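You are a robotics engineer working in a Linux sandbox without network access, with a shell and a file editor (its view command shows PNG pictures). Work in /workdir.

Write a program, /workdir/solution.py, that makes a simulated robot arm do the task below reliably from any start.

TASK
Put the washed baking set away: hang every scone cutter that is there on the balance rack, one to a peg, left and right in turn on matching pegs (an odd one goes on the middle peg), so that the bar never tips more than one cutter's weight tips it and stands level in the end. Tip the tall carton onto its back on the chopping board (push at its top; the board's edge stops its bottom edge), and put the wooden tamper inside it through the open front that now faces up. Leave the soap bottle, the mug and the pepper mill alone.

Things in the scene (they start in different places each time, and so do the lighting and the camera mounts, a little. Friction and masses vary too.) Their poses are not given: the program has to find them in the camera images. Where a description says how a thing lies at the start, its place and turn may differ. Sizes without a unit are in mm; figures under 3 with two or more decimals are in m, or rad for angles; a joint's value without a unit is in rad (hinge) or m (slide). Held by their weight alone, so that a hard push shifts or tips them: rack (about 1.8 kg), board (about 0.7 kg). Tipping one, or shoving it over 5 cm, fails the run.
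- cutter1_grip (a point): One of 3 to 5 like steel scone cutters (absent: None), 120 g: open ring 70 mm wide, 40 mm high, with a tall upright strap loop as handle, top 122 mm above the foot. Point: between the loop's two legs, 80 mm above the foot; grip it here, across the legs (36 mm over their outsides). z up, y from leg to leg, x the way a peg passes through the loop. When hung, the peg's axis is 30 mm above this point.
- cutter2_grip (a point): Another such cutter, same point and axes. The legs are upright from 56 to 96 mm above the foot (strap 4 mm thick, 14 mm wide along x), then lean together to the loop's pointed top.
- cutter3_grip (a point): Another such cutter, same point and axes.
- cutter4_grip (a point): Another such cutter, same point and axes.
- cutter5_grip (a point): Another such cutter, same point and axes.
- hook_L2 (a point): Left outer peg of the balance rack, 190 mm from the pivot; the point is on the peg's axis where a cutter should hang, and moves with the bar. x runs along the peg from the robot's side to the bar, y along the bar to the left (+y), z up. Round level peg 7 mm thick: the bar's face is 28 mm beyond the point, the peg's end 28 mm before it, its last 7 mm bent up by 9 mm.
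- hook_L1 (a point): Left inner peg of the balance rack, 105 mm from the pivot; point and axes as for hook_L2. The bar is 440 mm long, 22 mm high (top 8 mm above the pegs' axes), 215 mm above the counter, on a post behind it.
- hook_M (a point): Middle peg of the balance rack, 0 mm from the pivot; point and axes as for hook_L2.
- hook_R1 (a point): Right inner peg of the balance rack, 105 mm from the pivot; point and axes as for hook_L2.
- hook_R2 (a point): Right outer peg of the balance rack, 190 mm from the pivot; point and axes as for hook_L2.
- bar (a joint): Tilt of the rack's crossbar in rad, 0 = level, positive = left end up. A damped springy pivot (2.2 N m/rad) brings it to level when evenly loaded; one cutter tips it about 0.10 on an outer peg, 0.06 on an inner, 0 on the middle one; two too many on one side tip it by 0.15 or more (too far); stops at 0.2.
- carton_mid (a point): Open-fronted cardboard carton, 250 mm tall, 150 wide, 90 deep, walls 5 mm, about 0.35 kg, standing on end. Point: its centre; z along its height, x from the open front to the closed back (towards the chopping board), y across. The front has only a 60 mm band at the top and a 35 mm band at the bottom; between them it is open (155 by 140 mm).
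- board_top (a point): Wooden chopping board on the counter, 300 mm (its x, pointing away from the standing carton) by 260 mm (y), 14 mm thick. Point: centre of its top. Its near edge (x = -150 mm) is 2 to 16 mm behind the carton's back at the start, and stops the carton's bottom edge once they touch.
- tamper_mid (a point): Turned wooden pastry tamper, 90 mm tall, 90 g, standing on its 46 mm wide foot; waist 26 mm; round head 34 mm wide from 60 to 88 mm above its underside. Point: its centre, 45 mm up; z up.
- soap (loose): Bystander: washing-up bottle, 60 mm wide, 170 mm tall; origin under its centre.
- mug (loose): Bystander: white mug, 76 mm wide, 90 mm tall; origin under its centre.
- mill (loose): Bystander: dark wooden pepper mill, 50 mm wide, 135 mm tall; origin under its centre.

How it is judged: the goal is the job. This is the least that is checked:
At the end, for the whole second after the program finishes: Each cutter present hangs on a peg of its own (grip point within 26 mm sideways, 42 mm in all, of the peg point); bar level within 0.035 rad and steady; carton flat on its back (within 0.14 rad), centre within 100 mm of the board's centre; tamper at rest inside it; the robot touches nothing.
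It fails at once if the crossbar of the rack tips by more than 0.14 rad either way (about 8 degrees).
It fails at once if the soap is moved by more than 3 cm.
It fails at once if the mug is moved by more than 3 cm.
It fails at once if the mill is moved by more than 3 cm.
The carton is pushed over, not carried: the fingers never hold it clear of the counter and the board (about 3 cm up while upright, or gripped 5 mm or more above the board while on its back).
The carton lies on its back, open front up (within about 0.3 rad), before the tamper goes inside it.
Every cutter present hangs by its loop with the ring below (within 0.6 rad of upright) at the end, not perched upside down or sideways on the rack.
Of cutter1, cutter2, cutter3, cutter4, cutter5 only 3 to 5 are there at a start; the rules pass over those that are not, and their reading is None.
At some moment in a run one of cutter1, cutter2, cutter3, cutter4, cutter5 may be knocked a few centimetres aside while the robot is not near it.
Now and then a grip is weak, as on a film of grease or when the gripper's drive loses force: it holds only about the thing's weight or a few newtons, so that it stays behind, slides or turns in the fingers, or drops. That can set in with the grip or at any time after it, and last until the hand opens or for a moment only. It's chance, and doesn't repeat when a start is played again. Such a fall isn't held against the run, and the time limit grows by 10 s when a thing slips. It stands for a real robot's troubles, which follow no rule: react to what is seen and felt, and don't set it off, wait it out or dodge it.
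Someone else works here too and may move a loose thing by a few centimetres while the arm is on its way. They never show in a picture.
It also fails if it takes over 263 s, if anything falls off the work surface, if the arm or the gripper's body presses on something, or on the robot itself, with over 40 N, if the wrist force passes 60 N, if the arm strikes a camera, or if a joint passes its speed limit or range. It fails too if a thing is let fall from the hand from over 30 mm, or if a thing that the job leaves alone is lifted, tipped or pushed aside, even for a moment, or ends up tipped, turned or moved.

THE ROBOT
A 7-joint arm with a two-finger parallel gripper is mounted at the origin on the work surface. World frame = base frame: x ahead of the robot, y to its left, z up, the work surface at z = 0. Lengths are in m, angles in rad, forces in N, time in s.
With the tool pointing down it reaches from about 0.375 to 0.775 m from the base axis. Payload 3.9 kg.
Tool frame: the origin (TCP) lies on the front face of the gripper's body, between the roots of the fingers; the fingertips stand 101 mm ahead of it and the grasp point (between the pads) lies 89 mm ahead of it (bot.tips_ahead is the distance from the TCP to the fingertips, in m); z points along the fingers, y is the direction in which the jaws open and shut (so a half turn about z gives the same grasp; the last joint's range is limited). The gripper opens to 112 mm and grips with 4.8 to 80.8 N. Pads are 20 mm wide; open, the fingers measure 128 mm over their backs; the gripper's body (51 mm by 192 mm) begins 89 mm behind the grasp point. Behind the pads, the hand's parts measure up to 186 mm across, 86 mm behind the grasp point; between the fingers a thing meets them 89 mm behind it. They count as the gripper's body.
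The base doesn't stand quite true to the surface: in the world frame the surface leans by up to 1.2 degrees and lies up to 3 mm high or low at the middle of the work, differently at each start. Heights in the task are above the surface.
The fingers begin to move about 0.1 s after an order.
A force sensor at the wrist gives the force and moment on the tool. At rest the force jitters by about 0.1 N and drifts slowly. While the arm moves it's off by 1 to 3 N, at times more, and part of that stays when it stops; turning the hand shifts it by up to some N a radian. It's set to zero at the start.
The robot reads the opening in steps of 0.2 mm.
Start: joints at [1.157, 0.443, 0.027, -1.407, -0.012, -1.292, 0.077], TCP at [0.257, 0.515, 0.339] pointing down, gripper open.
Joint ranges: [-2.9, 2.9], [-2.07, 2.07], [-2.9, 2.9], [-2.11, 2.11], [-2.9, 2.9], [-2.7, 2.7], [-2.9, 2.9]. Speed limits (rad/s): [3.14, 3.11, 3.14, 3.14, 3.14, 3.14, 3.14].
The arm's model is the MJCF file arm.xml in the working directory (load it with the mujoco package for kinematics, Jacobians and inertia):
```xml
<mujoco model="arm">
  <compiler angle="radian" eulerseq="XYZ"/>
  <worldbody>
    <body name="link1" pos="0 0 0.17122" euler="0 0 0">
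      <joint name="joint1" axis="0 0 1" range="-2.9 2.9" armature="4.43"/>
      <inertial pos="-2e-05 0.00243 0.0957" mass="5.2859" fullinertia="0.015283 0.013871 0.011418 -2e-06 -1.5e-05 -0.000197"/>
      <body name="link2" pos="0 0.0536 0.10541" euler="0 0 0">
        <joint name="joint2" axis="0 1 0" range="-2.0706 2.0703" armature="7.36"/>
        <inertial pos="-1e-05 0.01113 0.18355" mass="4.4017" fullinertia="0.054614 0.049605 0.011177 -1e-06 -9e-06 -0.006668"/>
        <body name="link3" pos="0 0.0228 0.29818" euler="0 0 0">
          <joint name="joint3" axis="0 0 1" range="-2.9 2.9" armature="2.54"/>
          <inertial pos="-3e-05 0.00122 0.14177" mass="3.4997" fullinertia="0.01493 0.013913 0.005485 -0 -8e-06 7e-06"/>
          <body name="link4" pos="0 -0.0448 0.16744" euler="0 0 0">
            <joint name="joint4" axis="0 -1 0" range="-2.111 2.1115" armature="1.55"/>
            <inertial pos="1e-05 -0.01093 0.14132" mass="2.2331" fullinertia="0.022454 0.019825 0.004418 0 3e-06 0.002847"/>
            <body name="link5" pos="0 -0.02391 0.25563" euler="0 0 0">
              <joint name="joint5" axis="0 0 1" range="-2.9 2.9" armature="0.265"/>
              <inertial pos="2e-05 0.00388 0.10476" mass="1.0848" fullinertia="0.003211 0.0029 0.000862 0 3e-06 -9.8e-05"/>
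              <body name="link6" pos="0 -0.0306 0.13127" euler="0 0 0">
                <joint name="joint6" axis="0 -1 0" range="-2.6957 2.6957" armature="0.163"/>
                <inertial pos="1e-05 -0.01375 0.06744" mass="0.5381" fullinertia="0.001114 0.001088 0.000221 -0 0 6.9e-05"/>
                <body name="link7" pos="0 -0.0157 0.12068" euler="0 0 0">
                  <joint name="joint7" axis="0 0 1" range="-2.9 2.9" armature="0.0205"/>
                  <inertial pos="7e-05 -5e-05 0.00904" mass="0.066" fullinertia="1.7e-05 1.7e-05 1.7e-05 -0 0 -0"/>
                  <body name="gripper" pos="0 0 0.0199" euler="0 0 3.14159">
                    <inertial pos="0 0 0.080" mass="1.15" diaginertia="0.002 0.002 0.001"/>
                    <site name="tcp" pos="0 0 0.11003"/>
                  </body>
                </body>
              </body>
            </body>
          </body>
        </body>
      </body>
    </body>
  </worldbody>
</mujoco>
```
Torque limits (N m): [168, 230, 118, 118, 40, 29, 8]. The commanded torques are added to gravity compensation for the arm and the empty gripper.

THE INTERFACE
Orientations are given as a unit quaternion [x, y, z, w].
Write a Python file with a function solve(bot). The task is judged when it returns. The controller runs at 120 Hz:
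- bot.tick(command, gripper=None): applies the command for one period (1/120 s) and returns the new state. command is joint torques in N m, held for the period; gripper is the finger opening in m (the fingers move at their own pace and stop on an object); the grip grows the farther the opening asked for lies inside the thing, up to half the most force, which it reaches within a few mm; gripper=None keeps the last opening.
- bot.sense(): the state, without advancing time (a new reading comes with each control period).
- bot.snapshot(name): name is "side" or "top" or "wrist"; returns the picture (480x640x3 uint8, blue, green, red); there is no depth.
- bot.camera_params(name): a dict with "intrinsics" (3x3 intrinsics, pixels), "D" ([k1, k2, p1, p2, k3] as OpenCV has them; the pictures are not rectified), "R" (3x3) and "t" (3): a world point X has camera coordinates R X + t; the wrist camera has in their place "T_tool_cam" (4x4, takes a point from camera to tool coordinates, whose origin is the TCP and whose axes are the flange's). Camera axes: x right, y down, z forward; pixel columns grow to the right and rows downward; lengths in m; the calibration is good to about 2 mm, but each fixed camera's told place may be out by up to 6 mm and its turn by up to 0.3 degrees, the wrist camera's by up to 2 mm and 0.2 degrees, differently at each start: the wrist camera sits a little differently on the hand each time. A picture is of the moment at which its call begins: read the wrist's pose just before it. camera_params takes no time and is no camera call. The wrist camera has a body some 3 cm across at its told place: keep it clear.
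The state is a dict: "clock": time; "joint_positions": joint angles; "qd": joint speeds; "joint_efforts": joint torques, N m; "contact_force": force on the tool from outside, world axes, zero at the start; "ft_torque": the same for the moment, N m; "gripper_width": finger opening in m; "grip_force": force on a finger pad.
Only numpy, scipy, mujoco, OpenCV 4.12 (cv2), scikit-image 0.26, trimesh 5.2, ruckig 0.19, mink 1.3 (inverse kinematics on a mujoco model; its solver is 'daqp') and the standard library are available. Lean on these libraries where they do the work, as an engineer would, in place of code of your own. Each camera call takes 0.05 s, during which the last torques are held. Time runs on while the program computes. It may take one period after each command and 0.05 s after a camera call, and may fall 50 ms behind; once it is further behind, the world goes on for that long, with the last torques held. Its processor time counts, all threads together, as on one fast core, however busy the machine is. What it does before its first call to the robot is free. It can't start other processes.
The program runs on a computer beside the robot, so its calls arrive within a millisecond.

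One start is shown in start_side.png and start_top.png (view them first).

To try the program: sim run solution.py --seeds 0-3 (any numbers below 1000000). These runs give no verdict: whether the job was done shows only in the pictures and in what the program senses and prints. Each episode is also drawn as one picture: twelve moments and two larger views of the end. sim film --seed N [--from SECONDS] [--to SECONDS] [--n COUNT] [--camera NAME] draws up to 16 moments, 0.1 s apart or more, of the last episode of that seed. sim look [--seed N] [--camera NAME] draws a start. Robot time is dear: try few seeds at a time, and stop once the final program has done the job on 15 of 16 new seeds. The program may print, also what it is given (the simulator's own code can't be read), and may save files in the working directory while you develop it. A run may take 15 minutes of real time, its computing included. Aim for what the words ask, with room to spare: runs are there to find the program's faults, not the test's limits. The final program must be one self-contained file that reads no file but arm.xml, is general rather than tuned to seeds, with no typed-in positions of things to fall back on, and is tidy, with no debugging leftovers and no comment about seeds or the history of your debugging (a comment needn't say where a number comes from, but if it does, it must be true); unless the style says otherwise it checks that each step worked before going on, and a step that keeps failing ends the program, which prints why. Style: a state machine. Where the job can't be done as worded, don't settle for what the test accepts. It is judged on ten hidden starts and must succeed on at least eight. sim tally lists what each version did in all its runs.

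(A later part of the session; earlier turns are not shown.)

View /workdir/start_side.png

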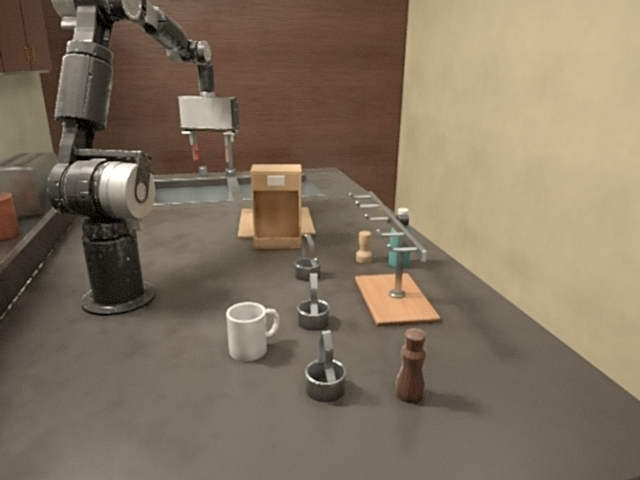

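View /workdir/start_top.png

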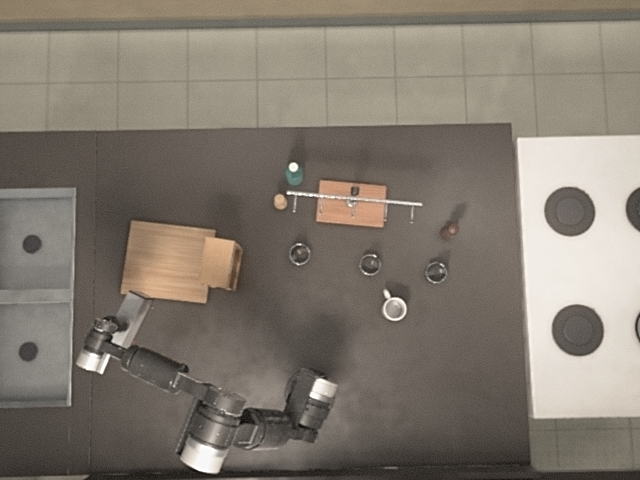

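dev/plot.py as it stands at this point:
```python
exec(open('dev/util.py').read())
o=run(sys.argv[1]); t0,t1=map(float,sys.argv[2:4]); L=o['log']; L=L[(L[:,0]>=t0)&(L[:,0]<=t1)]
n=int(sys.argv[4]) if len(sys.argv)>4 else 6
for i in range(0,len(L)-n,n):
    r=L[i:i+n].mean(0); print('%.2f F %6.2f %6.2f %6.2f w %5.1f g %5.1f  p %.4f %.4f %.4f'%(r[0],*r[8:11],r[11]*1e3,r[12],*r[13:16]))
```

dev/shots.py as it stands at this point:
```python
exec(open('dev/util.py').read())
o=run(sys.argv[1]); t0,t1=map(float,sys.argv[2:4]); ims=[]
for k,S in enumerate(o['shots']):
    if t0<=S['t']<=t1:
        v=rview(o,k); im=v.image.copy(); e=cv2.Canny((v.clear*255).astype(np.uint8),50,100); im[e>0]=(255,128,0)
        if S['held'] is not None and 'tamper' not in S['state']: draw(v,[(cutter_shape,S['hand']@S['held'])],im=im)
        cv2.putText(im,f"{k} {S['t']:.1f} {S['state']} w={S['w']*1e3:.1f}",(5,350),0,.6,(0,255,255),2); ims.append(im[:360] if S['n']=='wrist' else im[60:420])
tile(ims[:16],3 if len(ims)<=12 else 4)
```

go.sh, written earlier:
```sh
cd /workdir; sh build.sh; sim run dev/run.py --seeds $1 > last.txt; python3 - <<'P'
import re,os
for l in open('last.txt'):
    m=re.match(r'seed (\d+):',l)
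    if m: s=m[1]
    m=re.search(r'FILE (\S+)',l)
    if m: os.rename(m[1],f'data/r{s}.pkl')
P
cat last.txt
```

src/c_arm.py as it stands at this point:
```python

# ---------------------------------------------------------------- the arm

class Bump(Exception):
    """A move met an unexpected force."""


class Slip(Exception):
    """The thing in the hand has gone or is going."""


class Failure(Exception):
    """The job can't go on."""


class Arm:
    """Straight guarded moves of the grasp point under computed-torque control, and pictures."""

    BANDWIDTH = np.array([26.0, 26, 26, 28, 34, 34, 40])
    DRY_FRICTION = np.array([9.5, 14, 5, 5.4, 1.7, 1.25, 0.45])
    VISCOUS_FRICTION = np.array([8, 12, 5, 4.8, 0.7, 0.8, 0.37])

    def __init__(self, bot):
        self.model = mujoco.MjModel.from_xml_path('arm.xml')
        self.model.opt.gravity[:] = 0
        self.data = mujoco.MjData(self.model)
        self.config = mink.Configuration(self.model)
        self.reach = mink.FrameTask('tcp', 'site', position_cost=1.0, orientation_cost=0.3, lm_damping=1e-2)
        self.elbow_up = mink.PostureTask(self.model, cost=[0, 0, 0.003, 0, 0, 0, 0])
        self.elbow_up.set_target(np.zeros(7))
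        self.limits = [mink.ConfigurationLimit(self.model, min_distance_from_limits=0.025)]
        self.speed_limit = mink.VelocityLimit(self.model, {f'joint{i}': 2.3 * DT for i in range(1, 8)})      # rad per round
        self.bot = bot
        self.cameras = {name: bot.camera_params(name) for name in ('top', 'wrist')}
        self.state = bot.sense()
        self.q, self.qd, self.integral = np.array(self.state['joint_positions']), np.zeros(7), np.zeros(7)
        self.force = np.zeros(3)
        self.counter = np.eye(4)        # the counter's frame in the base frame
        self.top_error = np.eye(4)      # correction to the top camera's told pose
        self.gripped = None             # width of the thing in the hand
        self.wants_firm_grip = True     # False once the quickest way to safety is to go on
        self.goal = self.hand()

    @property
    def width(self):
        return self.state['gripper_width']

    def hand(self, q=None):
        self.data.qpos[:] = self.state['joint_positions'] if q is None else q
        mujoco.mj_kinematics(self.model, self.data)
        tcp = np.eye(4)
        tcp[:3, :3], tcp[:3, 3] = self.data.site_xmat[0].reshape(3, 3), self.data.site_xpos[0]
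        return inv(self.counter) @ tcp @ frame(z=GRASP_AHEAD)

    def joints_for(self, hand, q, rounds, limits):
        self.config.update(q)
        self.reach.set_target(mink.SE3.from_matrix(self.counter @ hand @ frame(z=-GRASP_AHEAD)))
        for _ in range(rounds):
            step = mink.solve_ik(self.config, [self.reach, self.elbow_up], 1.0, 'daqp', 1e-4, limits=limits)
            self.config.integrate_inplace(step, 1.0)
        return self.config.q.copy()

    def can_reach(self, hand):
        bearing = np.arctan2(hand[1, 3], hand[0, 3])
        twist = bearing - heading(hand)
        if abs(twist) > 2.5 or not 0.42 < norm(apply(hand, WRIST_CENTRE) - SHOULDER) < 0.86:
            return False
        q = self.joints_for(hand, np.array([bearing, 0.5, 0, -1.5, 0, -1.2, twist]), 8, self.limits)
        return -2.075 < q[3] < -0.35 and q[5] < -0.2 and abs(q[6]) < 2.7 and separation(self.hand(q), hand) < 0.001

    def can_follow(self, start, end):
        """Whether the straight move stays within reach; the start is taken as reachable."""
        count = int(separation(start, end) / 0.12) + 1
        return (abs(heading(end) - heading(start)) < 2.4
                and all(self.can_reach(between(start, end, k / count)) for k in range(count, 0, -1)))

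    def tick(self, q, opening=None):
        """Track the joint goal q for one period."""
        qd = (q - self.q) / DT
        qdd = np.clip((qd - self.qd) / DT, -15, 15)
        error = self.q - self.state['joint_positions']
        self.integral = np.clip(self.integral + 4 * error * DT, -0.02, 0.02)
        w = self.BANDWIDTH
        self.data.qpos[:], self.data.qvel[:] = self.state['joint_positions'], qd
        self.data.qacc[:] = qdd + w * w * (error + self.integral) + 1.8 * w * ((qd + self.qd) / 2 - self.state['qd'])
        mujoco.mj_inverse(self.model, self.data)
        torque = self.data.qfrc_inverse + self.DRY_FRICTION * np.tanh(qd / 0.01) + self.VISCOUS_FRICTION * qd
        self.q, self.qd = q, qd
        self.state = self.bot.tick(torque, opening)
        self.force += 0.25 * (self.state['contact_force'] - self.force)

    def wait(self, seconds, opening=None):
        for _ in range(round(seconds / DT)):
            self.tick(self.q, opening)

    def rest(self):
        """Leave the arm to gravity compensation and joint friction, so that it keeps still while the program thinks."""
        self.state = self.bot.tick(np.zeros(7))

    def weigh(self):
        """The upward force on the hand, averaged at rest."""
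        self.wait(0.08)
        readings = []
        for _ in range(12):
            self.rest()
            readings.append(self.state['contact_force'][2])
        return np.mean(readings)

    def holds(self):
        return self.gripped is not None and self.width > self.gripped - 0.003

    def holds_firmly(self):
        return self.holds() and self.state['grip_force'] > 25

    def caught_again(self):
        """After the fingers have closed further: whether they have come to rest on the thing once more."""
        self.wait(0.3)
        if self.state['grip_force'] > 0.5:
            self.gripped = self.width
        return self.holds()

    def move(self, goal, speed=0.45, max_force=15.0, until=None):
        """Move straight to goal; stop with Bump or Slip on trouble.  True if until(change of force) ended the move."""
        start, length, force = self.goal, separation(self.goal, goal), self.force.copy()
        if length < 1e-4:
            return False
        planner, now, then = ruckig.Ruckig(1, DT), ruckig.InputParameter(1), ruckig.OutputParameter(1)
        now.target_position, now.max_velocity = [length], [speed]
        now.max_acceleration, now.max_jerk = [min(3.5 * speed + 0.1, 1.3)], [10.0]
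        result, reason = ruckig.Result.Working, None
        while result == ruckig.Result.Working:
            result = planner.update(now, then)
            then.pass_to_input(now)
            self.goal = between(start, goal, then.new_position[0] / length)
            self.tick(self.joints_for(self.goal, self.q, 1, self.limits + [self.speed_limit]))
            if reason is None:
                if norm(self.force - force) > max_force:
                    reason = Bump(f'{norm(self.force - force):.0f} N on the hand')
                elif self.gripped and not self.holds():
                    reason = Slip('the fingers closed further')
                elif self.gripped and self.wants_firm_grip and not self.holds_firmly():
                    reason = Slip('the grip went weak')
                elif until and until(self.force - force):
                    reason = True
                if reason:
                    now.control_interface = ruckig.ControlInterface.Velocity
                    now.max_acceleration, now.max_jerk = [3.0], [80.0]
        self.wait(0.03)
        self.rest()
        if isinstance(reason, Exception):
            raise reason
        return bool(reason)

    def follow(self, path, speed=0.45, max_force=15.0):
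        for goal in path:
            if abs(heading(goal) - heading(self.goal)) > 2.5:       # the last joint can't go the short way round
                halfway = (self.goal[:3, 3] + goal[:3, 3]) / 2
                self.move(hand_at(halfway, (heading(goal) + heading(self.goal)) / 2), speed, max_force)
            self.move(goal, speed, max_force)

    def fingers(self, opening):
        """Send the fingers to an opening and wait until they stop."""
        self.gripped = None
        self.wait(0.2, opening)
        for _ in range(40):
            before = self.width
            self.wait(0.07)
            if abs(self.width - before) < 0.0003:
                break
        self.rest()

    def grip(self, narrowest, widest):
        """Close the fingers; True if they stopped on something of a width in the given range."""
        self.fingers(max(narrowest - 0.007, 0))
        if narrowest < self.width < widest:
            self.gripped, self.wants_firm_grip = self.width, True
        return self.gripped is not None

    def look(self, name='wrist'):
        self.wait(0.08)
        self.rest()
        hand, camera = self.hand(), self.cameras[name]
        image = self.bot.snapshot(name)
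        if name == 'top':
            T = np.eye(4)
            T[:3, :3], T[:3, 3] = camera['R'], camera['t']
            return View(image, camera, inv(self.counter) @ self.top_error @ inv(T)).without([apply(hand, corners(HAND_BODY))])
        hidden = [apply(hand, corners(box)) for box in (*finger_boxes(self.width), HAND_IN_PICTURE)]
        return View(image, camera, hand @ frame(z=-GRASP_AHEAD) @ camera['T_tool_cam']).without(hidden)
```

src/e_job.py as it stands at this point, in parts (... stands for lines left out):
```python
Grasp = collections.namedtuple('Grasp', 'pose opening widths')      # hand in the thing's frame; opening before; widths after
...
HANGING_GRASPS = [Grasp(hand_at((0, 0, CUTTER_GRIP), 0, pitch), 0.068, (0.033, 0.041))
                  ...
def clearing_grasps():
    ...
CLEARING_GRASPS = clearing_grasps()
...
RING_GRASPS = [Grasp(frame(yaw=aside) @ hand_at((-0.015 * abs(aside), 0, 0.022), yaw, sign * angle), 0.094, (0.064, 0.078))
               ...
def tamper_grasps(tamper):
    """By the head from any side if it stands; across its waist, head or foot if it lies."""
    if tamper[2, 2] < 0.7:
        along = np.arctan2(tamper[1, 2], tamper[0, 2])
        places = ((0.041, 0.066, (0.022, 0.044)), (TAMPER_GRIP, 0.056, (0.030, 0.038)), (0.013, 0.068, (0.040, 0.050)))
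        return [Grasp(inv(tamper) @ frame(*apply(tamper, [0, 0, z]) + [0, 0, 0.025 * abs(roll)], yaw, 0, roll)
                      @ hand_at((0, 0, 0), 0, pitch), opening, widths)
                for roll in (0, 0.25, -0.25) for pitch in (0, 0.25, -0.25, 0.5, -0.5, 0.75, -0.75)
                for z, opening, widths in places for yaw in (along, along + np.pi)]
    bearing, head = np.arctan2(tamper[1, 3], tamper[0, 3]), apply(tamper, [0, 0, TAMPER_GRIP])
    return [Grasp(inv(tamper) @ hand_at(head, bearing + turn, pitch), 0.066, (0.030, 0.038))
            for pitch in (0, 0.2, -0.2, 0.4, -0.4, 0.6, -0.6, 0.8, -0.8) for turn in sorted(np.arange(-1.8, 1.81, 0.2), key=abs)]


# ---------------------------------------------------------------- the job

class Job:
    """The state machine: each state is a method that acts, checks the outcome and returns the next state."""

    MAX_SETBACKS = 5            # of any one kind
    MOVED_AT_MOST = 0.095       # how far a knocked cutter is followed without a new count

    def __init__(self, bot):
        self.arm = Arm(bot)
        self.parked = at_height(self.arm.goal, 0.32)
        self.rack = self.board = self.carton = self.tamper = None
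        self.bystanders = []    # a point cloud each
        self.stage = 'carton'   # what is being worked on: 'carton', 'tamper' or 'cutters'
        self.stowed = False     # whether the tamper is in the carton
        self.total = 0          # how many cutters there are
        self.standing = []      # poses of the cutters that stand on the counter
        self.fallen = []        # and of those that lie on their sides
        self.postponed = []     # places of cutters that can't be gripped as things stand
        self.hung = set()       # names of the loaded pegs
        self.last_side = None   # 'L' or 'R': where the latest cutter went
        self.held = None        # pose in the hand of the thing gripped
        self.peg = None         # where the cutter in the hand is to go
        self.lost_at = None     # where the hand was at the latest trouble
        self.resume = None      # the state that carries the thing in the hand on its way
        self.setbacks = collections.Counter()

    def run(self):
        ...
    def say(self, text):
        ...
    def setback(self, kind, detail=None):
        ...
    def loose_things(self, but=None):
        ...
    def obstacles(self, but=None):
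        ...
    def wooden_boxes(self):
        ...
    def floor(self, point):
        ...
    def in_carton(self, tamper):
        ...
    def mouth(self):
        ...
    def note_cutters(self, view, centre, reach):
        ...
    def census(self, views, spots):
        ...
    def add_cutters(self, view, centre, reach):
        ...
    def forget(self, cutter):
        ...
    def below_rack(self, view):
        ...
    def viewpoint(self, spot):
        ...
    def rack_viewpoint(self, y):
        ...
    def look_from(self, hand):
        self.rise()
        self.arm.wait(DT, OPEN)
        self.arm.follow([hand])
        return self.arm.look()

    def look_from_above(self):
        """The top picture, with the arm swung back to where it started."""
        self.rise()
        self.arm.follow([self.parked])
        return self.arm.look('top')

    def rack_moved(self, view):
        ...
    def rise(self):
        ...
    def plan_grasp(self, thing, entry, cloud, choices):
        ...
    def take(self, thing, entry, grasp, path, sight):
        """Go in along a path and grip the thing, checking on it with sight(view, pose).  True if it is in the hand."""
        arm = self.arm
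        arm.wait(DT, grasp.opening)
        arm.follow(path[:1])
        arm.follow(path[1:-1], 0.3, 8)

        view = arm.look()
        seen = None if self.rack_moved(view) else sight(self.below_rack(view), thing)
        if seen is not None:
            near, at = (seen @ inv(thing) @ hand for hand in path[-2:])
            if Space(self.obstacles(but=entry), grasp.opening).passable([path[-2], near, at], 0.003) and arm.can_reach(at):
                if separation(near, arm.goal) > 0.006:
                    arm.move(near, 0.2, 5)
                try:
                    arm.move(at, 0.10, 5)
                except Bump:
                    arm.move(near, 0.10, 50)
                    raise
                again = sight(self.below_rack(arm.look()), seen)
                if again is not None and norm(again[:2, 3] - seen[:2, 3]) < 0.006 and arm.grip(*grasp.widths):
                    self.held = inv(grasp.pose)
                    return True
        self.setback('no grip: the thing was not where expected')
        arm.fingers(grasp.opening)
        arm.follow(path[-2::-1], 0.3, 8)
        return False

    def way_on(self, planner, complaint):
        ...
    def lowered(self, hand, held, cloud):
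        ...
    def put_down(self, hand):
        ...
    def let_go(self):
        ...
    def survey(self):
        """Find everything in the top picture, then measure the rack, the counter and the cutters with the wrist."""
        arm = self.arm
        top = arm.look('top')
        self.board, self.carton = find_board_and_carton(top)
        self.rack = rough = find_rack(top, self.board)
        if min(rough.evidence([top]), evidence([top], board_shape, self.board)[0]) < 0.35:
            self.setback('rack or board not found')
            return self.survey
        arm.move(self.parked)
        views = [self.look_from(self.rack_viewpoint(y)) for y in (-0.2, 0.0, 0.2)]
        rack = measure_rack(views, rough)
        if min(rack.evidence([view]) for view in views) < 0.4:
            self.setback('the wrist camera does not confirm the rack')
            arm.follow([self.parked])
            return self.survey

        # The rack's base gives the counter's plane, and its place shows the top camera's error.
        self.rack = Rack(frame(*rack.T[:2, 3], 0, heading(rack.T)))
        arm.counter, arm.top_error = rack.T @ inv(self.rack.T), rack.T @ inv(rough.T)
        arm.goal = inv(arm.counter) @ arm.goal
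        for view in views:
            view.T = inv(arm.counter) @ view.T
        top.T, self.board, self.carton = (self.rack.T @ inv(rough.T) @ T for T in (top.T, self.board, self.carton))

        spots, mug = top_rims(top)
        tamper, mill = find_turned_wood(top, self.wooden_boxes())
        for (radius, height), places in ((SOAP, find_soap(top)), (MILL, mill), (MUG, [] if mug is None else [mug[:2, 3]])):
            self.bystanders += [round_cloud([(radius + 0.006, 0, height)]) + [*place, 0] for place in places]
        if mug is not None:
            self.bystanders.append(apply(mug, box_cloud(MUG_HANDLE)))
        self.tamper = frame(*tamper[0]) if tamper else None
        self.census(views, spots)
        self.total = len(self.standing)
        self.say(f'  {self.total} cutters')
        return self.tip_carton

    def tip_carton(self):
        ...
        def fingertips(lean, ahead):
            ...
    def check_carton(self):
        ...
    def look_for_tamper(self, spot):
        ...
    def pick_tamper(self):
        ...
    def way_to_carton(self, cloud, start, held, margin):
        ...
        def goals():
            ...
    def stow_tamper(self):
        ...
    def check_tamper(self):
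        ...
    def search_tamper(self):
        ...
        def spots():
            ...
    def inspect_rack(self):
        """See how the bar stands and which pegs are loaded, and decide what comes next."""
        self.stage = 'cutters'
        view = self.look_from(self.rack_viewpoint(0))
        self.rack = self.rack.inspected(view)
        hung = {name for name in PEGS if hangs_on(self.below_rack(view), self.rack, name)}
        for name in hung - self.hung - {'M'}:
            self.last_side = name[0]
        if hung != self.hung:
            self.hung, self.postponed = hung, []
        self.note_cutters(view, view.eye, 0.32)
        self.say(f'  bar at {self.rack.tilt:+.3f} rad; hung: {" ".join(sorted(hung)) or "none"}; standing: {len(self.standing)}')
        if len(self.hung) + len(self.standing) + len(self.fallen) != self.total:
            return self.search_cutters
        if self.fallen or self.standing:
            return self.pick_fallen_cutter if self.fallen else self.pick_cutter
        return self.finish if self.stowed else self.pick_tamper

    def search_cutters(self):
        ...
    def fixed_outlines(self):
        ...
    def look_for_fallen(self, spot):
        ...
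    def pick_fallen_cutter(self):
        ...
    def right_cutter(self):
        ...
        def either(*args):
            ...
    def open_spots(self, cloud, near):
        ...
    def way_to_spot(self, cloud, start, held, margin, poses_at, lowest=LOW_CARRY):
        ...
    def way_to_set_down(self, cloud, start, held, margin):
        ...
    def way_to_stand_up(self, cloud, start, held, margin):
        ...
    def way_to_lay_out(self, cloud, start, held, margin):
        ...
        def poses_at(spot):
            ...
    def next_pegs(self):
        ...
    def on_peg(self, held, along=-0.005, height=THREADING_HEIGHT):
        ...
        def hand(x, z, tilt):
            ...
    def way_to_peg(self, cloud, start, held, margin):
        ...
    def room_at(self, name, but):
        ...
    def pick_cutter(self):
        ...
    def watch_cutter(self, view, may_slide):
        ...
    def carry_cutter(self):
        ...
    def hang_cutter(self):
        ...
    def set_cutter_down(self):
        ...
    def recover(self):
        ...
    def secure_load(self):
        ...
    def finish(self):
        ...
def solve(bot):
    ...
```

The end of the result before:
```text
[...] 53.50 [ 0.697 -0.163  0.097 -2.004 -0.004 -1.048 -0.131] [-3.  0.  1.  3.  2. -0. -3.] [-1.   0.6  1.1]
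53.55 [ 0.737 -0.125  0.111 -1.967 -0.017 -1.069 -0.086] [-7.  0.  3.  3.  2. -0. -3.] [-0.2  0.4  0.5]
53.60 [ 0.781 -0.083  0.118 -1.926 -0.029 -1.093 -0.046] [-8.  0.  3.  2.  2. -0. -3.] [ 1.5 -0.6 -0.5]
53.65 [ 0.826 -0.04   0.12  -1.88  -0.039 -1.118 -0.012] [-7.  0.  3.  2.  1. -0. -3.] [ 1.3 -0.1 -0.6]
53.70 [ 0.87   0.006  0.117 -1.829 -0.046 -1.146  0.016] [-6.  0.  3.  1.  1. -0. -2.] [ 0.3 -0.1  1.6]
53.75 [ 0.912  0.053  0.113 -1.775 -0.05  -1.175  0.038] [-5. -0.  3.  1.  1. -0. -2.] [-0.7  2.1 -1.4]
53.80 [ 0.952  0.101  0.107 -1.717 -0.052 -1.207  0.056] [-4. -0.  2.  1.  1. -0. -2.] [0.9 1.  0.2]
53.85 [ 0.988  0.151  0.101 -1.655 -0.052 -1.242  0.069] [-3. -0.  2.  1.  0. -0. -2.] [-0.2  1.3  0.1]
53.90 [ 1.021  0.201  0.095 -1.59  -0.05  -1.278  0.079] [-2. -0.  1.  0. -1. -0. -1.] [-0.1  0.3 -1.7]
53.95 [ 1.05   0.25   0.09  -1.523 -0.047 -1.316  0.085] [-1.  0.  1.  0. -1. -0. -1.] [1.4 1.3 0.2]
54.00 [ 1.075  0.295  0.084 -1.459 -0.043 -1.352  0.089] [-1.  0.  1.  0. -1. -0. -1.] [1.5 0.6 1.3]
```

```bash
cd /workdir && python3 - <<'P'
def sub(f,a,b,n=1):
    s=open(f).read(); assert s.count(a)==n,(f,a,s.count(a)); open(f,'w').write(s.replace(a,b))
f='src/c_arm.py'
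sub(f,'''    def tick(self, q, opening=None):''','''    def top_speed(self, goal):
        """How fast the straight move to goal may be made for the joints' sake."""
        length = separation(self.goal, goal)
        count, joints = int(length / 0.05) + 1, [self.q]
        for k in range(1, count + 1):
            joints.append(self.joints_for(between(self.goal, goal, k / count), joints[-1], 2, self.limits))
        return self.JOINT_SPEED * length / count / (np.abs(np.diff(joints, axis=0)).max() + 1e-6)

    def tick(self, q, opening=None):''')
sub(f,'''    VISCOUS_FRICTION = np.array([8, 12, 5, 4.8, 0.7, 0.8, 0.37])
''','''    VISCOUS_FRICTION = np.array([8, 12, 5, 4.8, 0.7, 0.8, 0.37])
    JOINT_SPEED = 1.8           # rad/s that moves are planned for; the IK is capped a little higher
''')
sub(f,"mink.VelocityLimit(self.model, {f'joint{i}': 2.3 * DT for i in range(1, 8)})      # rad per round","mink.VelocityLimit(self.model, {f'joint{i}': 1.25 * self.JOINT_SPEED * DT for i in range(1, 8)})")
sub(f,'''            return False
        planner, now''','''            return False
        speed = min(speed, max(self.top_speed(goal), 0.02))
        planner, now''')
sub(f,'''        for goal in path:
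            if abs(heading(goal) - heading(self.goal)) > 2.5:       # the last joint can't go the short way round
                halfway = (self.goal[:3, 3] + goal[:3, 3]) / 2
                self.move(hand_at(halfway, (heading(goal) + heading(self.goal)) / 2), speed, max_force)
            self.move(goal, speed, max_force)
''','''        for goal in path:
            self.move(goal, speed, max_force)

    def cross(self, goal):
        """Go to goal above everything: straight, or round the base if that way is out of reach."""
        if not self.can_follow(self.goal, goal):
            ends = np.array([[norm(T[:2, 3]), bearing(T), T[2, 3], heading(T)] for T in (self.goal, goal)])
            radius, angle, z, yaw = ends.mean(0)
            self.move(hand_at((radius * np.cos(angle), radius * np.sin(angle), z), yaw))
        self.move(goal)
''')
sub(f,'''        bearing = np.arctan2(hand[1, 3], hand[0, 3])
        twist = bearing - heading(hand)
''','''        twist = bearing(hand) - heading(hand)
''')
sub(f,"np.array([bearing, 0.5","np.array([bearing(hand), 0.5")
sub('src/a_head.py','''def wrap(''','''def bearing(T):
    return np.arctan2(T[1, 3], T[0, 3])


def wrap(''')
f='src/e_job.py'
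sub(f,"    bearing, head = np.arctan2(tamper[1, 3], tamper[0, 3]), apply(tamper, [0, 0, TAMPER_GRIP])\n","    head = apply(tamper, [0, 0, TAMPER_GRIP])\n")
sub(f,"hand_at(head, bearing + turn, pitch)","hand_at(head, bearing(tamper) + turn, pitch)")
sub(f,"self.arm.follow([hand])","self.arm.cross(hand)")
sub(f,"self.arm.follow([self.parked])","self.arm.cross(self.parked)")
sub(f,"            arm.follow([self.parked])","            arm.cross(self.parked)")
sub(f,"arm.follow(path[:1])","arm.cross(path[0])")
P
cat > dev/hook_topple.py <<'P'

def HOOK(j):
    # development only: lay the second cutter on its side instead of hanging it
    a=j.arm; down=j.set_cutter_down; insp=j.inspect_rack; st={}; H=list(HANGING_GRASPS); C=list(CLEARING_GRASPS)
    def inspect_rack():
        n=insp()
        if len(j.hung)==1 and not st:
            st[0]=1; HANGING_GRASPS[:]=[]; CLEARING_GRASPS[:]=[g for g in C if abs(g.pose[2,0])>.66 and g.pose[2,3]>.1]
        return n
    def set_cutter_down():
        if len(st)==1:
            st[1]=1; HANGING_GRASPS[:]=H; CLEARING_GRASPS[:]=C; p=np.arcsin(a.goal[2,0]); print('TOPPLE',p)
            up=at_height(a.goal,.26); a.move(up,.2); sp=Space(j.obstacles(),.06,(CUTTER_LOAD,j.held))
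            for spot in j.open_spots(j.obstacles(),a.goal[:3,3]):
                g=hand_at((*spot[:2],.26),heading(a.goal),-np.sign(p)*.8); d=shifted(j.lowered(g,j.held,CUTTER_CLOUD),(0,0,.008))
                if a.can_reach(d) and a.can_follow(up,g) and sp.passable([up,g,d],.004): break
            else: print('no topple'); return down()
            a.move(g,.25); a.move(d,.2); w=a.gripped; a.fingers(.06); a.wait(.4); a.move(shifted(a.goal,(0,0,.1)),.2); a.fingers(.004); a.gripped=w
            raise Slip('forced')
        return down()
    j.inspect_rack=inspect_rack; j.set_cutter_down=set_cutter_down
P
HOOK=dev/hook_topple.py sh go.sh 112,113
```

```text
seed 112: ran (87.43 s, 3.98 s of it while the program computed)
  peaks (forces smoothed over 0.04 s; joint_speed as a share of its limit): {'wrist_N': 11.1, 'joint_speed': 0.58}; upsets: ['cutter2 knocked at 58.3 s']
  printed:
       0.0 s  survey
       6.5 s    3 cutters
       6.5 s  tip_carton
      13.4 s  check_carton
      14.7 s    carton on its back, 61 mm from the middle of the board
      14.7 s  pick_tamper
      21.3 s  stow_tamper
      27.0 s  check_tamper
      29.1 s  inspect_rack
      30.8 s    bar at -0.003 rad; hung: none; standing: 3
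      30.8 s  pick_cutter
      36.2 s  carry_cutter
      40.6 s  hang_cutter
      43.2 s    load 1.18 at 4.8
      44.5 s  inspect_rack
      46.1 s    bar at -0.060 rad; hung: L1; standing: 2
      46.1 s  pick_cutter
      52.2 s  set_cutter_down
    TOPPLE -0.9
      53.8 s    slip in set_cutter_down (the fingers closed further)
      53.8 s  recover
      54.0 s  secure_load
      57.9 s  pick_cutter
      60.5 s    a cutter has moved
      60.5 s  pick_cutter
      64.6 s  carry_cutter
      67.0 s  hang_cutter
      69.5 s    load 0.95 at 4.8
      70.9 s  inspect_rack
      72.4 s    bar at -0.003 rad; hung: L1 R1; standing: 1
      72.4 s  pick_cutter
      77.0 s  carry_cutter
      79.5 s  hang_cutter
      81.9 s    load 0.97 at -0.5
      83.2 s  inspect_rack
      84.7 s    bar at -0.002 rad; hung: L1 M R1; standing: 0
      84.7 s  finish
      86.1 s  done: 3 cutters hung, bar at -0.002 rad, tamper in the carton
    FILE data/r_37122.pkl
seed 113: ran (130.66 s, 5.48 s of it while the program computed)
  peaks (forces smoothed over 0.04 s; joint_speed as a share of its limit): {'wrist_N': 8.91, 'joint_speed': 0.57}
  printed:
       0.0 s  survey
       6.1 s    3 cutters
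       6.1 s  tip_carton
      12.7 s  check_carton
      14.0 s    carton on its back, 60 mm from the middle of the board
      14.0 s  pick_tamper
      19.3 s  stow_tamper
      25.2 s  check_tamper
      27.1 s  inspect_rack
      29.0 s    bar at +0.001 rad; hung: none; standing: 3
      29.0 s  pick_cutter
      35.0 s  set_cutter_down
      35.1 s    slip in set_cutter_down (the grip went weak)
      35.1 s  recover
      35.1 s  secure_load
      37.0 s  pick_cutter
      44.2 s  set_cutter_down
      48.5 s  pick_cutter
      54.9 s  carry_cutter
      60.1 s  hang_cutter
      62.6 s    load 1.04 at 4.8
      64.0 s  inspect_rack
      65.5 s    bar at -0.059 rad; hung: L1; standing: 2
      65.5 s  pick_cutter
      71.3 s  set_cutter_down
    TOPPLE -0.7500000000000001
    no topple
      78.0 s  pick_cutter
      84.8 s  carry_cutter
      85.2 s    slip in carry_cutter (the grip went weak)
      85.2 s  recover
      85.2 s  secure_load
      87.3 s  pick_cutter
      93.0 s  carry_cutter
      95.4 s    slip in carry_cutter (the grip went weak)
      95.4 s  recover
      95.4 s  secure_load
      98.5 s  pick_cutter
     104.3 s  carry_cutter
     107.5 s  hang_cutter
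     110.1 s    load 1.04 at 4.8
     111.4 s  inspect_rack
     113.0 s    bar at -0.003 rad; hung: L1 R1; standing: 1
     113.0 s  pick_cutter
     119.0 s  carry_cutter
     122.8 s  hang_cutter
     125.2 s    load 1.16 at -0.5
     126.5 s  inspect_rack
     128.0 s    bar at -0.003 rad; hung: L1 M R1; standing: 0
     128.0 s  finish
     129.3 s  done: 3 cutters hung, bar at -0.003 rad, tamper in the carton
    FILE data/r_12396.pkl
seed 112 drawn, picture: /workdir/pics/film_24_112.png
seed 113 drawn, picture: /workdir/pics/film_24_113.png
2 run
```

```bash
cd /workdir && python3 dev/plot.py 112 51.8 58 12; python3 dev/plot.py 113 92.6 98.5 12; python3 dev/shots.py 112 46 66
```

View /workdir/m.png

```text
51.85 F  -0.24  -1.90   0.42 w  52.9 g   0.0  p 0.4461 -0.1879 0.1091
51.95 F  -0.23  -1.90   0.37 w  40.7 g   0.0  p 0.4461 -0.1879 0.1091
52.05 F  -0.34  -1.90   0.44 w  28.3 g   1.8  p 0.4461 -0.1879 0.1091
52.15 F  -0.64  -2.09   2.10 w  21.2 g  33.5  p 0.4461 -0.1879 0.1091
52.25 F  -0.46  -1.97   1.56 w  21.1 g  34.0  p 0.4461 -0.1879 0.1092
52.35 F  -0.13  -3.09  -2.56 w  20.5 g  33.9  p 0.4461 -0.1879 0.1123
52.45 F   0.03  -2.77  -2.41 w  20.5 g  33.9  p 0.4461 -0.1879 0.1227
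52.55 F   0.47  -2.28  -1.10 w  20.5 g  33.9  p 0.4461 -0.1879 0.1403
52.65 F   0.05  -2.79  -1.57 w  20.5 g  34.0  p 0.4461 -0.1879 0.1603
52.75 F   0.39  -1.41  -2.61 w  20.5 g  34.0  p 0.4461 -0.1879 0.1803
52.85 F   0.48  -2.37  -1.41 w  20.5 g  33.9  p 0.4461 -0.1879 0.2003
52.95 F   0.18  -2.27  -1.18 w  20.5 g  34.0  p 0.4461 -0.1879 0.2203
53.05 F   0.11  -1.81  -0.34 w  20.5 g  34.0  p 0.4461 -0.1879 0.2395
53.15 F  -1.14  -1.82   0.39 w  20.5 g  34.0  p 0.4461 -0.1879 0.2533
53.25 F  -0.57  -2.13   0.14 w  20.5 g  34.0  p 0.4461 -0.1879 0.2593
53.35 F  -0.10  -1.93  -1.03 w  20.5 g  34.0  p 0.4461 -0.1879 0.2600
53.45 F  -0.24  -1.64  -1.35 w  20.5 g  34.0  p 0.4459 -0.1879 0.2600
53.55 F  -0.60  -1.38  -1.45 w  20.1 g  34.1  p 0.4452 -0.1881 0.2600
53.65 F  -0.33  -2.93   0.08 w  13.8 g  39.5  p 0.4439 -0.1885 0.2600
53.75 F  -0.07  -1.86  -1.18 w  13.5 g  40.5  p 0.4436 -0.1886 0.2600
53.85 F  -0.11  -1.86  -1.12 w  13.5 g  40.5  p 0.4436 -0.1886 0.2600
53.95 F  -0.11  -1.77  -1.05 w  13.5 g  40.5  p 0.4436 -0.1886 0.2600
54.05 F  -0.17  -1.83  -1.01 w  13.5 g  40.5  p 0.4436 -0.1886 0.2600
54.15 F   0.21  -1.50   0.50 w  13.5 g  40.5  p 0.4436 -0.1886 0.2582
54.25 F   0.65  -1.24   1.54 w  13.5 g  40.5  p 0.4436 -0.1886 0.2487
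54.35 F   0.50  -2.20  -0.20 w  13.5 g  40.5  p 0.4436 -0.1886 0.2297
54.45 F  -0.11  -1.58  -1.44 w  13.5 g  40.5  p 0.4436 -0.1886 0.2053
54.55 F   0.78  -2.05  -2.89 w  13.5 g  40.4  p 0.4436 -0.1886 0.1805
54.65 F   0.06  -3.30  -2.50 w  13.5 g  40.4  p 0.4436 -0.1886 0.1598
54.75 F  -0.24  -1.60  -2.02 w  13.5 g  40.4  p 0.4436 -0.1886 0.1483
54.85 F  -0.15  -1.70  -1.19 w  13.5 g  40.4  p 0.4436 -0.1886 0.1453
54.95 F  -0.29  -1.77  -0.50 w  13.5 g  40.4  p 0.4436 -0.1886 0.1450
55.05 F  -0.45  -2.16  -0.14 w  13.5 g  40.4  p 0.4436 -0.1886 0.1430
55.15 F  -0.52  -1.66  -0.58 w  13.5 g  40.4  p 0.4436 -0.1886 0.1386
55.25 F  -0.57  -2.01  -0.58 w  13.5 g  40.4  p 0.4436 -0.1886 0.1336
55.35 F  -0.30  -1.96  -0.78 w  13.5 g  40.4  p 0.4436 -0.1886 0.1286
55.45 F  -0.48  -2.14  -1.08 w  13.5 g  40.4  p 0.4436 -0.1886 0.1238
55.55 F  -0.31  -1.64  -1.00 w  13.5 g  40.4  p 0.4436 -0.1886 0.1208
55.65 F  -0.33  -1.80  -0.78 w  13.5 g  40.4  p 0.4436 -0.1886 0.1202
55.75 F  -0.44  -1.80  -0.85 w  13.5 g  40.4  p 0.4436 -0.1886 0.1198
55.85 F  -0.45  -1.92  -1.03 w  13.5 g  40.4  p 0.4436 -0.1886 0.1187
55.95 F  -0.47  -1.61  -1.12 w  13.5 g  40.4  p 0.4436 -0.1886 0.1175
56.05 F  -0.22  -1.55  -0.94 w  13.5 g  40.4  p 0.4436 -0.1886 0.1163
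56.15 F  -0.41  -1.92  -0.67 w  13.5 g  40.4  p 0.4436 -0.1886 0.1151
56.25 F  -0.16  -2.08  -0.56 w  13.5 g  40.4  p 0.4436 -0.1886 0.1139
56.35 F  -0.24  -1.92  -0.67 w  13.5 g  40.4  p 0.4436 -0.1886 0.1127
56.45 F  -0.20  -1.51   2.00 w  13.5 g  40.4  p 0.4436 -0.1886 0.1116
56.55 F  -0.38  -1.46   1.40 w  13.5 g  40.4  p 0.4436 -0.1886 0.1114
56.65 F  -0.14  -1.67   1.07 w  14.8 g  16.0  p 0.4436 -0.1886 0.1114
56.75 F  -0.17  -1.86   0.20 w  23.7 g   0.1  p 0.4436 -0.1886 0.1114
56.85 F  -0.20  -1.86   0.27 w  35.7 g   0.0  p 0.4436 -0.1886 0.1114
56.95 F  -0.14  -1.91   0.19 w  48.2 g   0.0  p 0.4436 -0.1886 0.1114
57.05 F  -0.21  -1.86   0.23 w  58.7 g   0.0  p 0.4436 -0.1886 0.1114
57.15 F  -0.22  -1.88   0.28 w  61.6 g   0.0  p 0.4436 -0.1886 0.1114
57.25 F  -0.19  -1.85   0.19 w  62.0 g   0.0  p 0.4436 -0.1886 0.1114
57.35 F  -0.11  -2.87  -0.48 w  62.0 g   0.0  p 0.4436 -0.1878 0.1122
57.45 F   0.60  -3.05  -1.24 w  62.0 g   0.0  p 0.4439 -0.1821 0.1178
57.55 F   0.27  -2.04  -0.52 w  62.0 g   0.0  p 0.4446 -0.1704 0.1295
57.65 F  -0.01  -0.86   0.73 w  62.0 g   0.0  p 0.4453 -0.1572 0.1427
57.75 F   0.25  -0.82   1.23 w  62.0 g   0.0  p 0.4458 -0.1487 0.1512
57.85 F  -0.09  -1.84   0.23 w  62.0 g   0.0  p 0.4459 -0.1463 0.1537
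57.95 F  -0.35  -1.68  -0.06 w  62.0 g   0.0  p 0.4459 -0.1462 0.1539
92.65 F   1.04  -2.15   0.19 w  66.3 g   0.0  p 0.5069 -0.4587 0.0803
92.75 F   1.01  -2.20   0.18 w  56.8 g   0.0  p 0.5069 -0.4587 0.0803
92.85 F   1.05  -2.19   0.21 w  44.8 g   0.0  p 0.5069 -0.4587 0.0803
92.95 F   1.12  -1.80  -0.70 w  36.1 g  30.9  p 0.5069 -0.4587 0.0803
93.05 F   1.11  -2.06  -1.41 w  35.8 g  40.4  p 0.5069 -0.4587 0.0807
93.15 F   1.30  -1.93  -1.75 w  35.8 g  40.4  p 0.5069 -0.4587 0.0844
93.25 F   0.99  -2.13  -0.86 w  35.8 g  40.4  p 0.5069 -0.4587 0.0915
93.35 F   1.27  -2.13  -0.30 w  35.8 g  40.4  p 0.5069 -0.4587 0.0967
93.45 F   0.93  -2.16  -1.24 w  35.8 g  40.4  p 0.5069 -0.4587 0.0980
93.59 F   0.84  -2.21  -1.36 w  35.8 g  40.4  p 0.5069 -0.4587 0.0980
93.93 F   1.58  -2.31  -1.33 w  35.8 g  40.4  p 0.5060 -0.4585 0.0980
94.03 F   1.54  -2.36  -0.75 w  35.8 g  40.4  p 0.4991 -0.4571 0.0980
94.13 F   0.52  -2.16  -0.71 w  35.8 g  40.4  p 0.4862 -0.4545 0.0980
94.23 F   0.18  -2.07  -0.98 w  35.8 g  40.4  p 0.4757 -0.4523 0.0980
94.33 F   0.68  -2.27  -1.16 w  35.8 g  40.4  p 0.4727 -0.4517 0.0980
94.43 F   1.29  -2.43  -1.41 w  35.8 g  40.4  p 0.4726 -0.4517 0.0982
94.53 F   0.54  -2.48  -2.75 w  35.8 g  40.4  p 0.4726 -0.4517 0.1026
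94.63 F   0.89  -3.49  -3.03 w  35.8 g  40.4  p 0.4726 -0.4517 0.1162
94.73 F   2.30  -3.19  -1.41 w  35.8 g  40.4  p 0.4726 -0.4517 0.1382
94.83 F   1.15  -1.94  -1.41 w  35.8 g  40.4  p 0.4726 -0.4517 0.1631
94.93 F   0.48  -1.16  -0.48 w  35.8 g  40.4  p 0.4726 -0.4517 0.1876
95.03 F   1.24  -2.88   0.04 w  35.8 g  40.4  p 0.4726 -0.4517 0.2068
95.13 F   0.94  -2.02  -0.14 w  35.8 g  40.4  p 0.4726 -0.4517 0.2166
95.23 F   0.81  -2.20  -1.09 w  35.8 g  40.4  p 0.4726 -0.4517 0.2185
95.33 F   1.20  -2.41  -1.12 w  35.9 g  24.6  p 0.4725 -0.4515 0.2185
95.43 F   0.62  -2.36  -0.99 w  35.8 g  27.9  p 0.4725 -0.4512 0.2184
95.53 F   1.46  -2.21  -0.15 w  35.8 g  40.4  p 0.4725 -0.4512 0.2146
95.63 F   1.36  -2.54   0.58 w  35.8 g  40.4  p 0.4725 -0.4512 0.2019
95.73 F   1.04  -2.81  -0.97 w  35.8 g  40.4  p 0.4725 -0.4512 0.1804
95.83 F   1.18  -2.26  -1.90 w  35.8 g  40.4  p 0.4725 -0.4512 0.1555
95.93 F   1.24  -2.63  -2.64 w  35.8 g  40.4  p 0.4725 -0.4512 0.1323
96.03 F   0.65  -1.79  -2.21 w  35.8 g  40.4  p 0.4725 -0.4512 0.1168
96.13 F   0.78  -2.22  -1.67 w  35.8 g  40.4  p 0.4725 -0.4512 0.1108
96.23 F   0.88  -2.53  -1.04 w  35.8 g  40.4  p 0.4725 -0.4512 0.1102
96.33 F   1.01  -2.17  -0.42 w  35.8 g  40.4  p 0.4725 -0.4512 0.1091
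96.43 F  -0.00  -1.67  -1.07 w  35.8 g  40.4  p 0.4725 -0.4512 0.1056
96.53 F   0.50  -1.75  -1.31 w  35.8 g  40.4  p 0.4725 -0.4512 0.1006
96.63 F   0.71  -2.08  -1.21 w  35.8 g  40.4  p 0.4725 -0.4512 0.0956
96.73 F   1.02  -2.26  -1.26 w  35.8 g  40.4  p 0.4725 -0.4512 0.0906
96.83 F   0.84  -2.21  -1.55 w  35.8 g  40.4  p 0.4725 -0.4512 0.0867
96.93 F   0.83  -2.06  -1.06 w  35.8 g  40.4  p 0.4725 -0.4512 0.0853
97.03 F   0.93  -2.08  -0.73 w  35.8 g  40.4  p 0.4725 -0.4512 0.0851
97.13 F   1.10  -2.24  -0.90 w  35.8 g  40.4  p 0.4725 -0.4512 0.0841
97.23 F   0.06  -1.43   4.36 w  35.8 g  40.4  p 0.4725 -0.4512 0.0830
97.33 F  -0.69  -0.80   8.82 w  35.8 g  40.4  p 0.4725 -0.4512 0.0827
97.43 F   0.36  -1.91   3.06 w  37.5 g  11.2  p 0.4725 -0.4512 0.0827
97.53 F   0.75  -2.20   0.01 w  46.9 g   0.0  p 0.4725 -0.4512 0.0827
97.63 F   0.82  -2.32   0.14 w  57.8 g   0.0  p 0.4725 -0.4512 0.0827
97.73 F   0.94  -2.43   0.15 w  61.5 g   0.0  p 0.4725 -0.4512 0.0827
97.83 F   0.84  -2.35   0.10 w  62.0 g   0.0  p 0.4725 -0.4512 0.0827
97.93 F   1.16  -2.36  -1.05 w  62.0 g   0.0  p 0.4725 -0.4512 0.0842
98.03 F   1.37  -1.84  -1.22 w  62.0 g   0.0  p 0.4725 -0.4512 0.0929
98.13 F   1.31  -2.41   0.24 w  62.0 g   0.0  p 0.4725 -0.4512 0.1100
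98.23 F   1.12  -3.43   1.42 w  62.0 g   0.0  p 0.4725 -0.4512 0.1284
98.33 F   1.90  -2.42   0.93 w  62.0 g   0.0  p 0.4725 -0.4512 0.1398
98.43 F   1.16  -2.31   0.39 w  62.0 g   0.0  p 0.4725 -0.4512 0.1427
```

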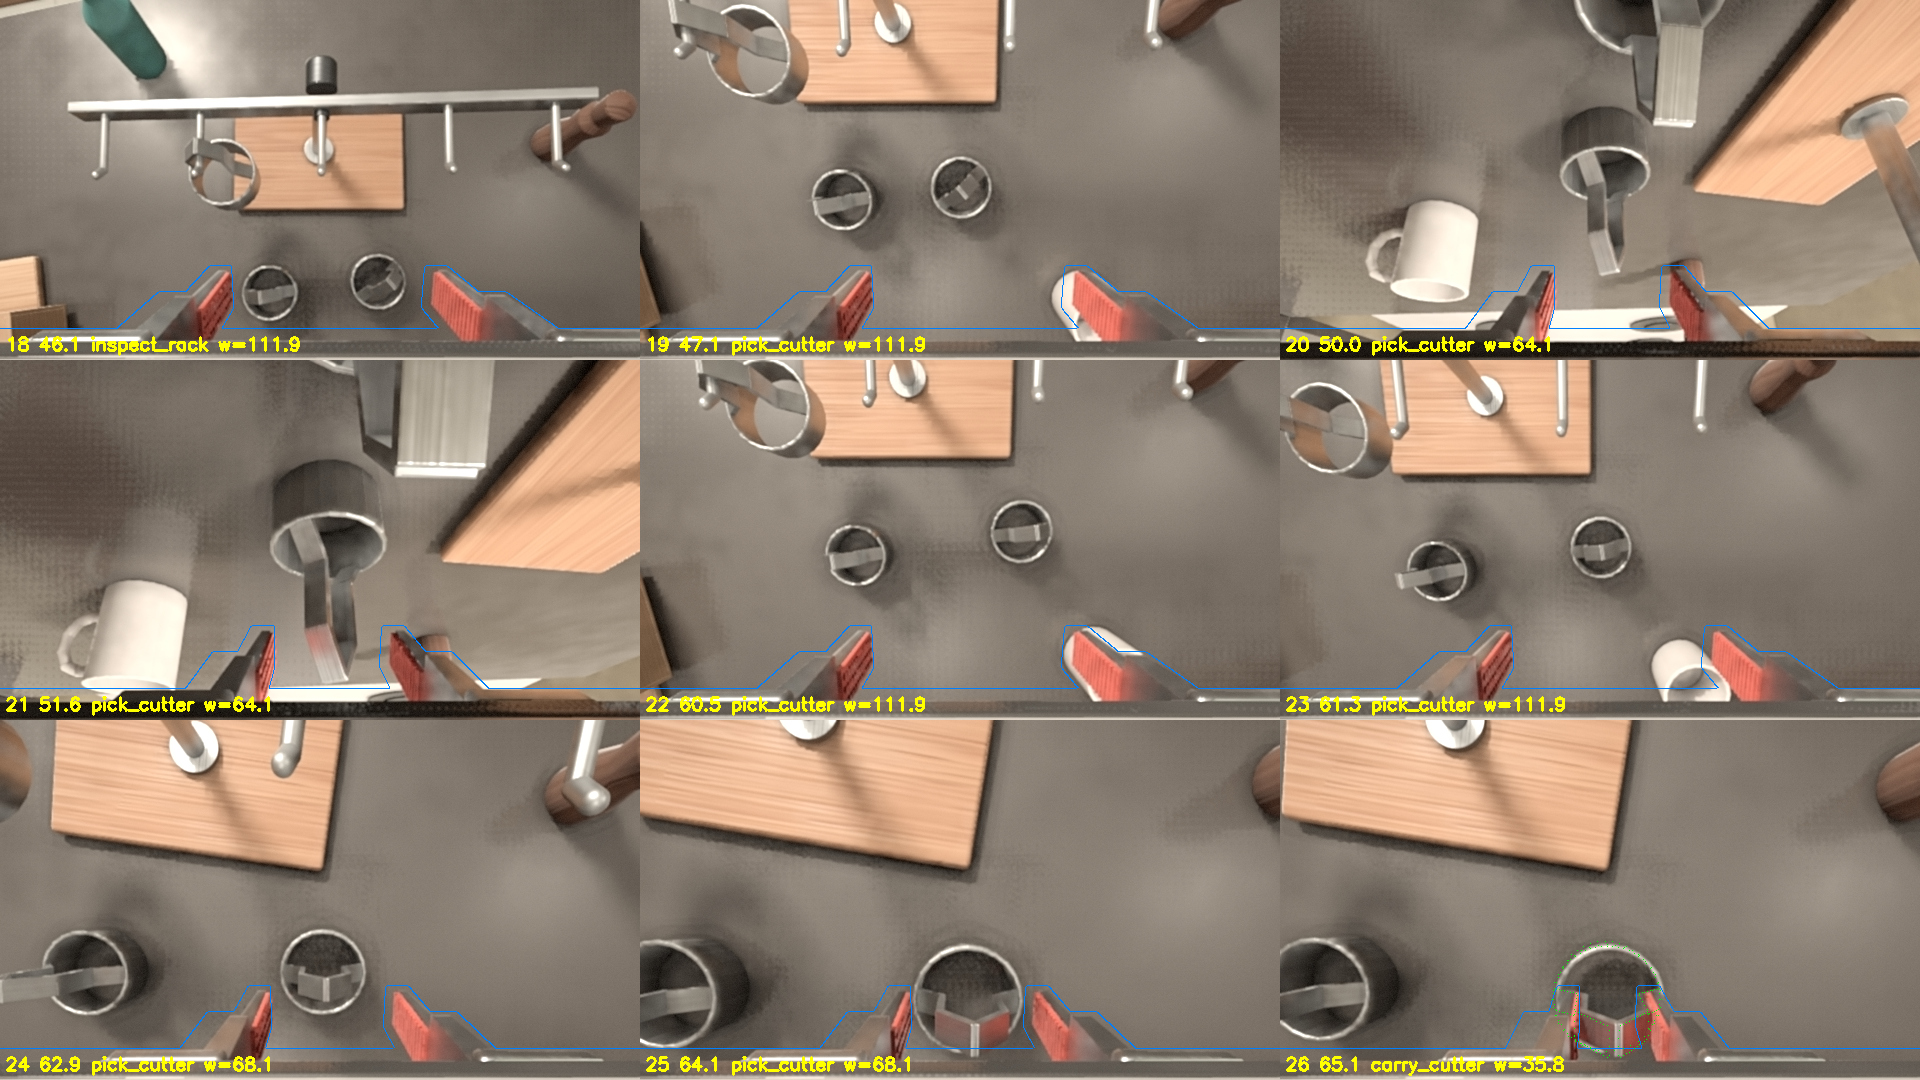

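```bash
cd /workdir && python3 - <<'P'
def sub(f,a,b,n=1):
    s=open(f).read(); assert s.count(a)==n,(f,a,s.count(a)); open(f,'w').write(s.replace(a,b))
f='src/e_job.py'
sub(f,"    MAX_SETBACKS = 5            # of any one kind\n","    MAX_SETBACKS = 6            # of any one kind, since the last cutter was hung\n")
sub(f,'''        if hung != self.hung:
            self.hung, self.postponed = hung, []
''','''        if len(hung) > self.most_hung:
            self.most_hung = len(hung)
            self.setbacks.clear()
        if hung != self.hung:
            self.hung, self.postponed = hung, []
''')
sub(f,'''        self.last_side = None ''','''        self.most_hung = 0      # the best count of them so far
        self.last_side = None ''')
f='dev/hook_topple.py'
sub(f,"g.pose[2,3]>.1]","g.pose[2,3]>.1 and abs(g.pose[0,0])<.01]")
sub(f,'''            for spot in j.open_spots(j.obstacles(),a.goal[:3,3]):
                g=hand_at((*spot[:2],.26),heading(a.goal),-np.sign(p)*.8)''','''            spots=list(j.open_spots(j.obstacles(),a.goal[:3,3]))[::3]
            for q,turn,spot in itertools.product((.8,.65),(0,.5,-.5,1,-1),spots):
                g=hand_at((*spot[:2],.26),heading(a.goal)+turn,-np.sign(p)*q)''')
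P
HOOK=dev/hook_topple.py sh go.sh 112,124
```

```text
seed 112: ran (116.65 s, 4.87 s of it while the program computed)
  peaks (forces smoothed over 0.04 s; joint_speed as a share of its limit): {'wrist_N': 11.56, 'joint_speed': 0.58}; upsets: ['cutter2 knocked at 50.3 s']
  printed:
       0.0 s  survey
       6.2 s    3 cutters
       6.2 s  tip_carton
      13.2 s  check_carton
      14.5 s    carton on its back, 61 mm from the middle of the board
      14.5 s  pick_tamper
      21.0 s  stow_tamper
      26.8 s  check_tamper
      28.9 s  inspect_rack
      30.5 s    bar at -0.002 rad; hung: none; standing: 3
      30.5 s  pick_cutter
      35.5 s  carry_cutter
      39.9 s  hang_cutter
      42.5 s    load 0.82 at 4.8
      43.8 s  inspect_rack
      45.4 s    bar at -0.059 rad; hung: L1; standing: 2
      45.4 s  pick_cutter
      46.5 s    no clear way to grip a cutter
      46.5 s  pick_cutter
      52.0 s  set_cutter_down
    TOPPLE -0.7499999999999998
      59.3 s    slip in set_cutter_down (forced)
      59.3 s  recover
      61.8 s  inspect_rack
      64.0 s    bar at -0.059 rad; hung: L1; standing: 1
      64.0 s  search_cutters
      64.0 s    searching for cutters
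      73.3 s  pick_fallen_cutter
      78.1 s  right_cutter
      83.8 s  inspect_rack
      87.4 s    bar at -0.060 rad; hung: L1; standing: 2
      87.4 s  pick_cutter
      92.5 s  carry_cutter
      95.5 s  hang_cutter
      98.0 s    load 1.12 at 4.8
      99.4 s  inspect_rack
     100.9 s    bar at -0.002 rad; hung: L1 R1; standing: 1
     100.9 s  pick_cutter
     105.9 s  carry_cutter
     108.8 s  hang_cutter
     111.2 s    load 0.78 at -0.5
     112.5 s  inspect_rack
     113.9 s    bar at -0.001 rad; hung: L1 M R1; standing: 0
     113.9 s  finish
     115.3 s  done: 3 cutters hung, bar at -0.002 rad, tamper in the carton
    FILE data/r_37122.pkl
seed 124: stopped at 80.19 s: the arm or the gripper's body pressed on something with over 40 N (80.19 s, 4.02 s of it while the program computed)
  peaks (forces smoothed over 0.04 s; joint_speed as a share of its limit): {'wrist_N': 55.62, 'joint_speed': 0.9}; upsets: ['cutter4 knocked at 24.0 s']
  printed:
       0.0 s  survey
       6.2 s    3 cutters
       6.2 s  tip_carton
      13.1 s  check_carton
      14.4 s    carton on its back, 62 mm from the middle of the board
      14.4 s  pick_tamper
      19.5 s  stow_tamper
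      25.0 s  check_tamper
      26.7 s  inspect_rack
      28.6 s    bar at -0.003 rad; hung: none; standing: 3
      28.6 s  pick_cutter
      33.2 s  carry_cutter
      35.9 s  hang_cutter
      38.3 s    load 1.08 at 1.7
      39.6 s  inspect_rack
      41.2 s    bar at -0.057 rad; hung: L1; standing: 2
      41.2 s  pick_cutter
      47.5 s  set_cutter_down
    TOPPLE -0.7499999999999997
      54.9 s    slip in set_cutter_down (forced)
      54.9 s  recover
      57.4 s  inspect_rack
      59.7 s    bar at -0.058 rad; hung: L1; standing: 1
      59.7 s  search_cutters
      59.7 s    searching for cutters
      68.7 s  pick_fallen_cutter
      73.3 s  right_cutter
      78.4 s  inspect_rack
seed 112 drawn, picture: /workdir/pics/film_26_112.png
seed 124 drawn, picture: /workdir/pics/film_26_124.png
2 run
```

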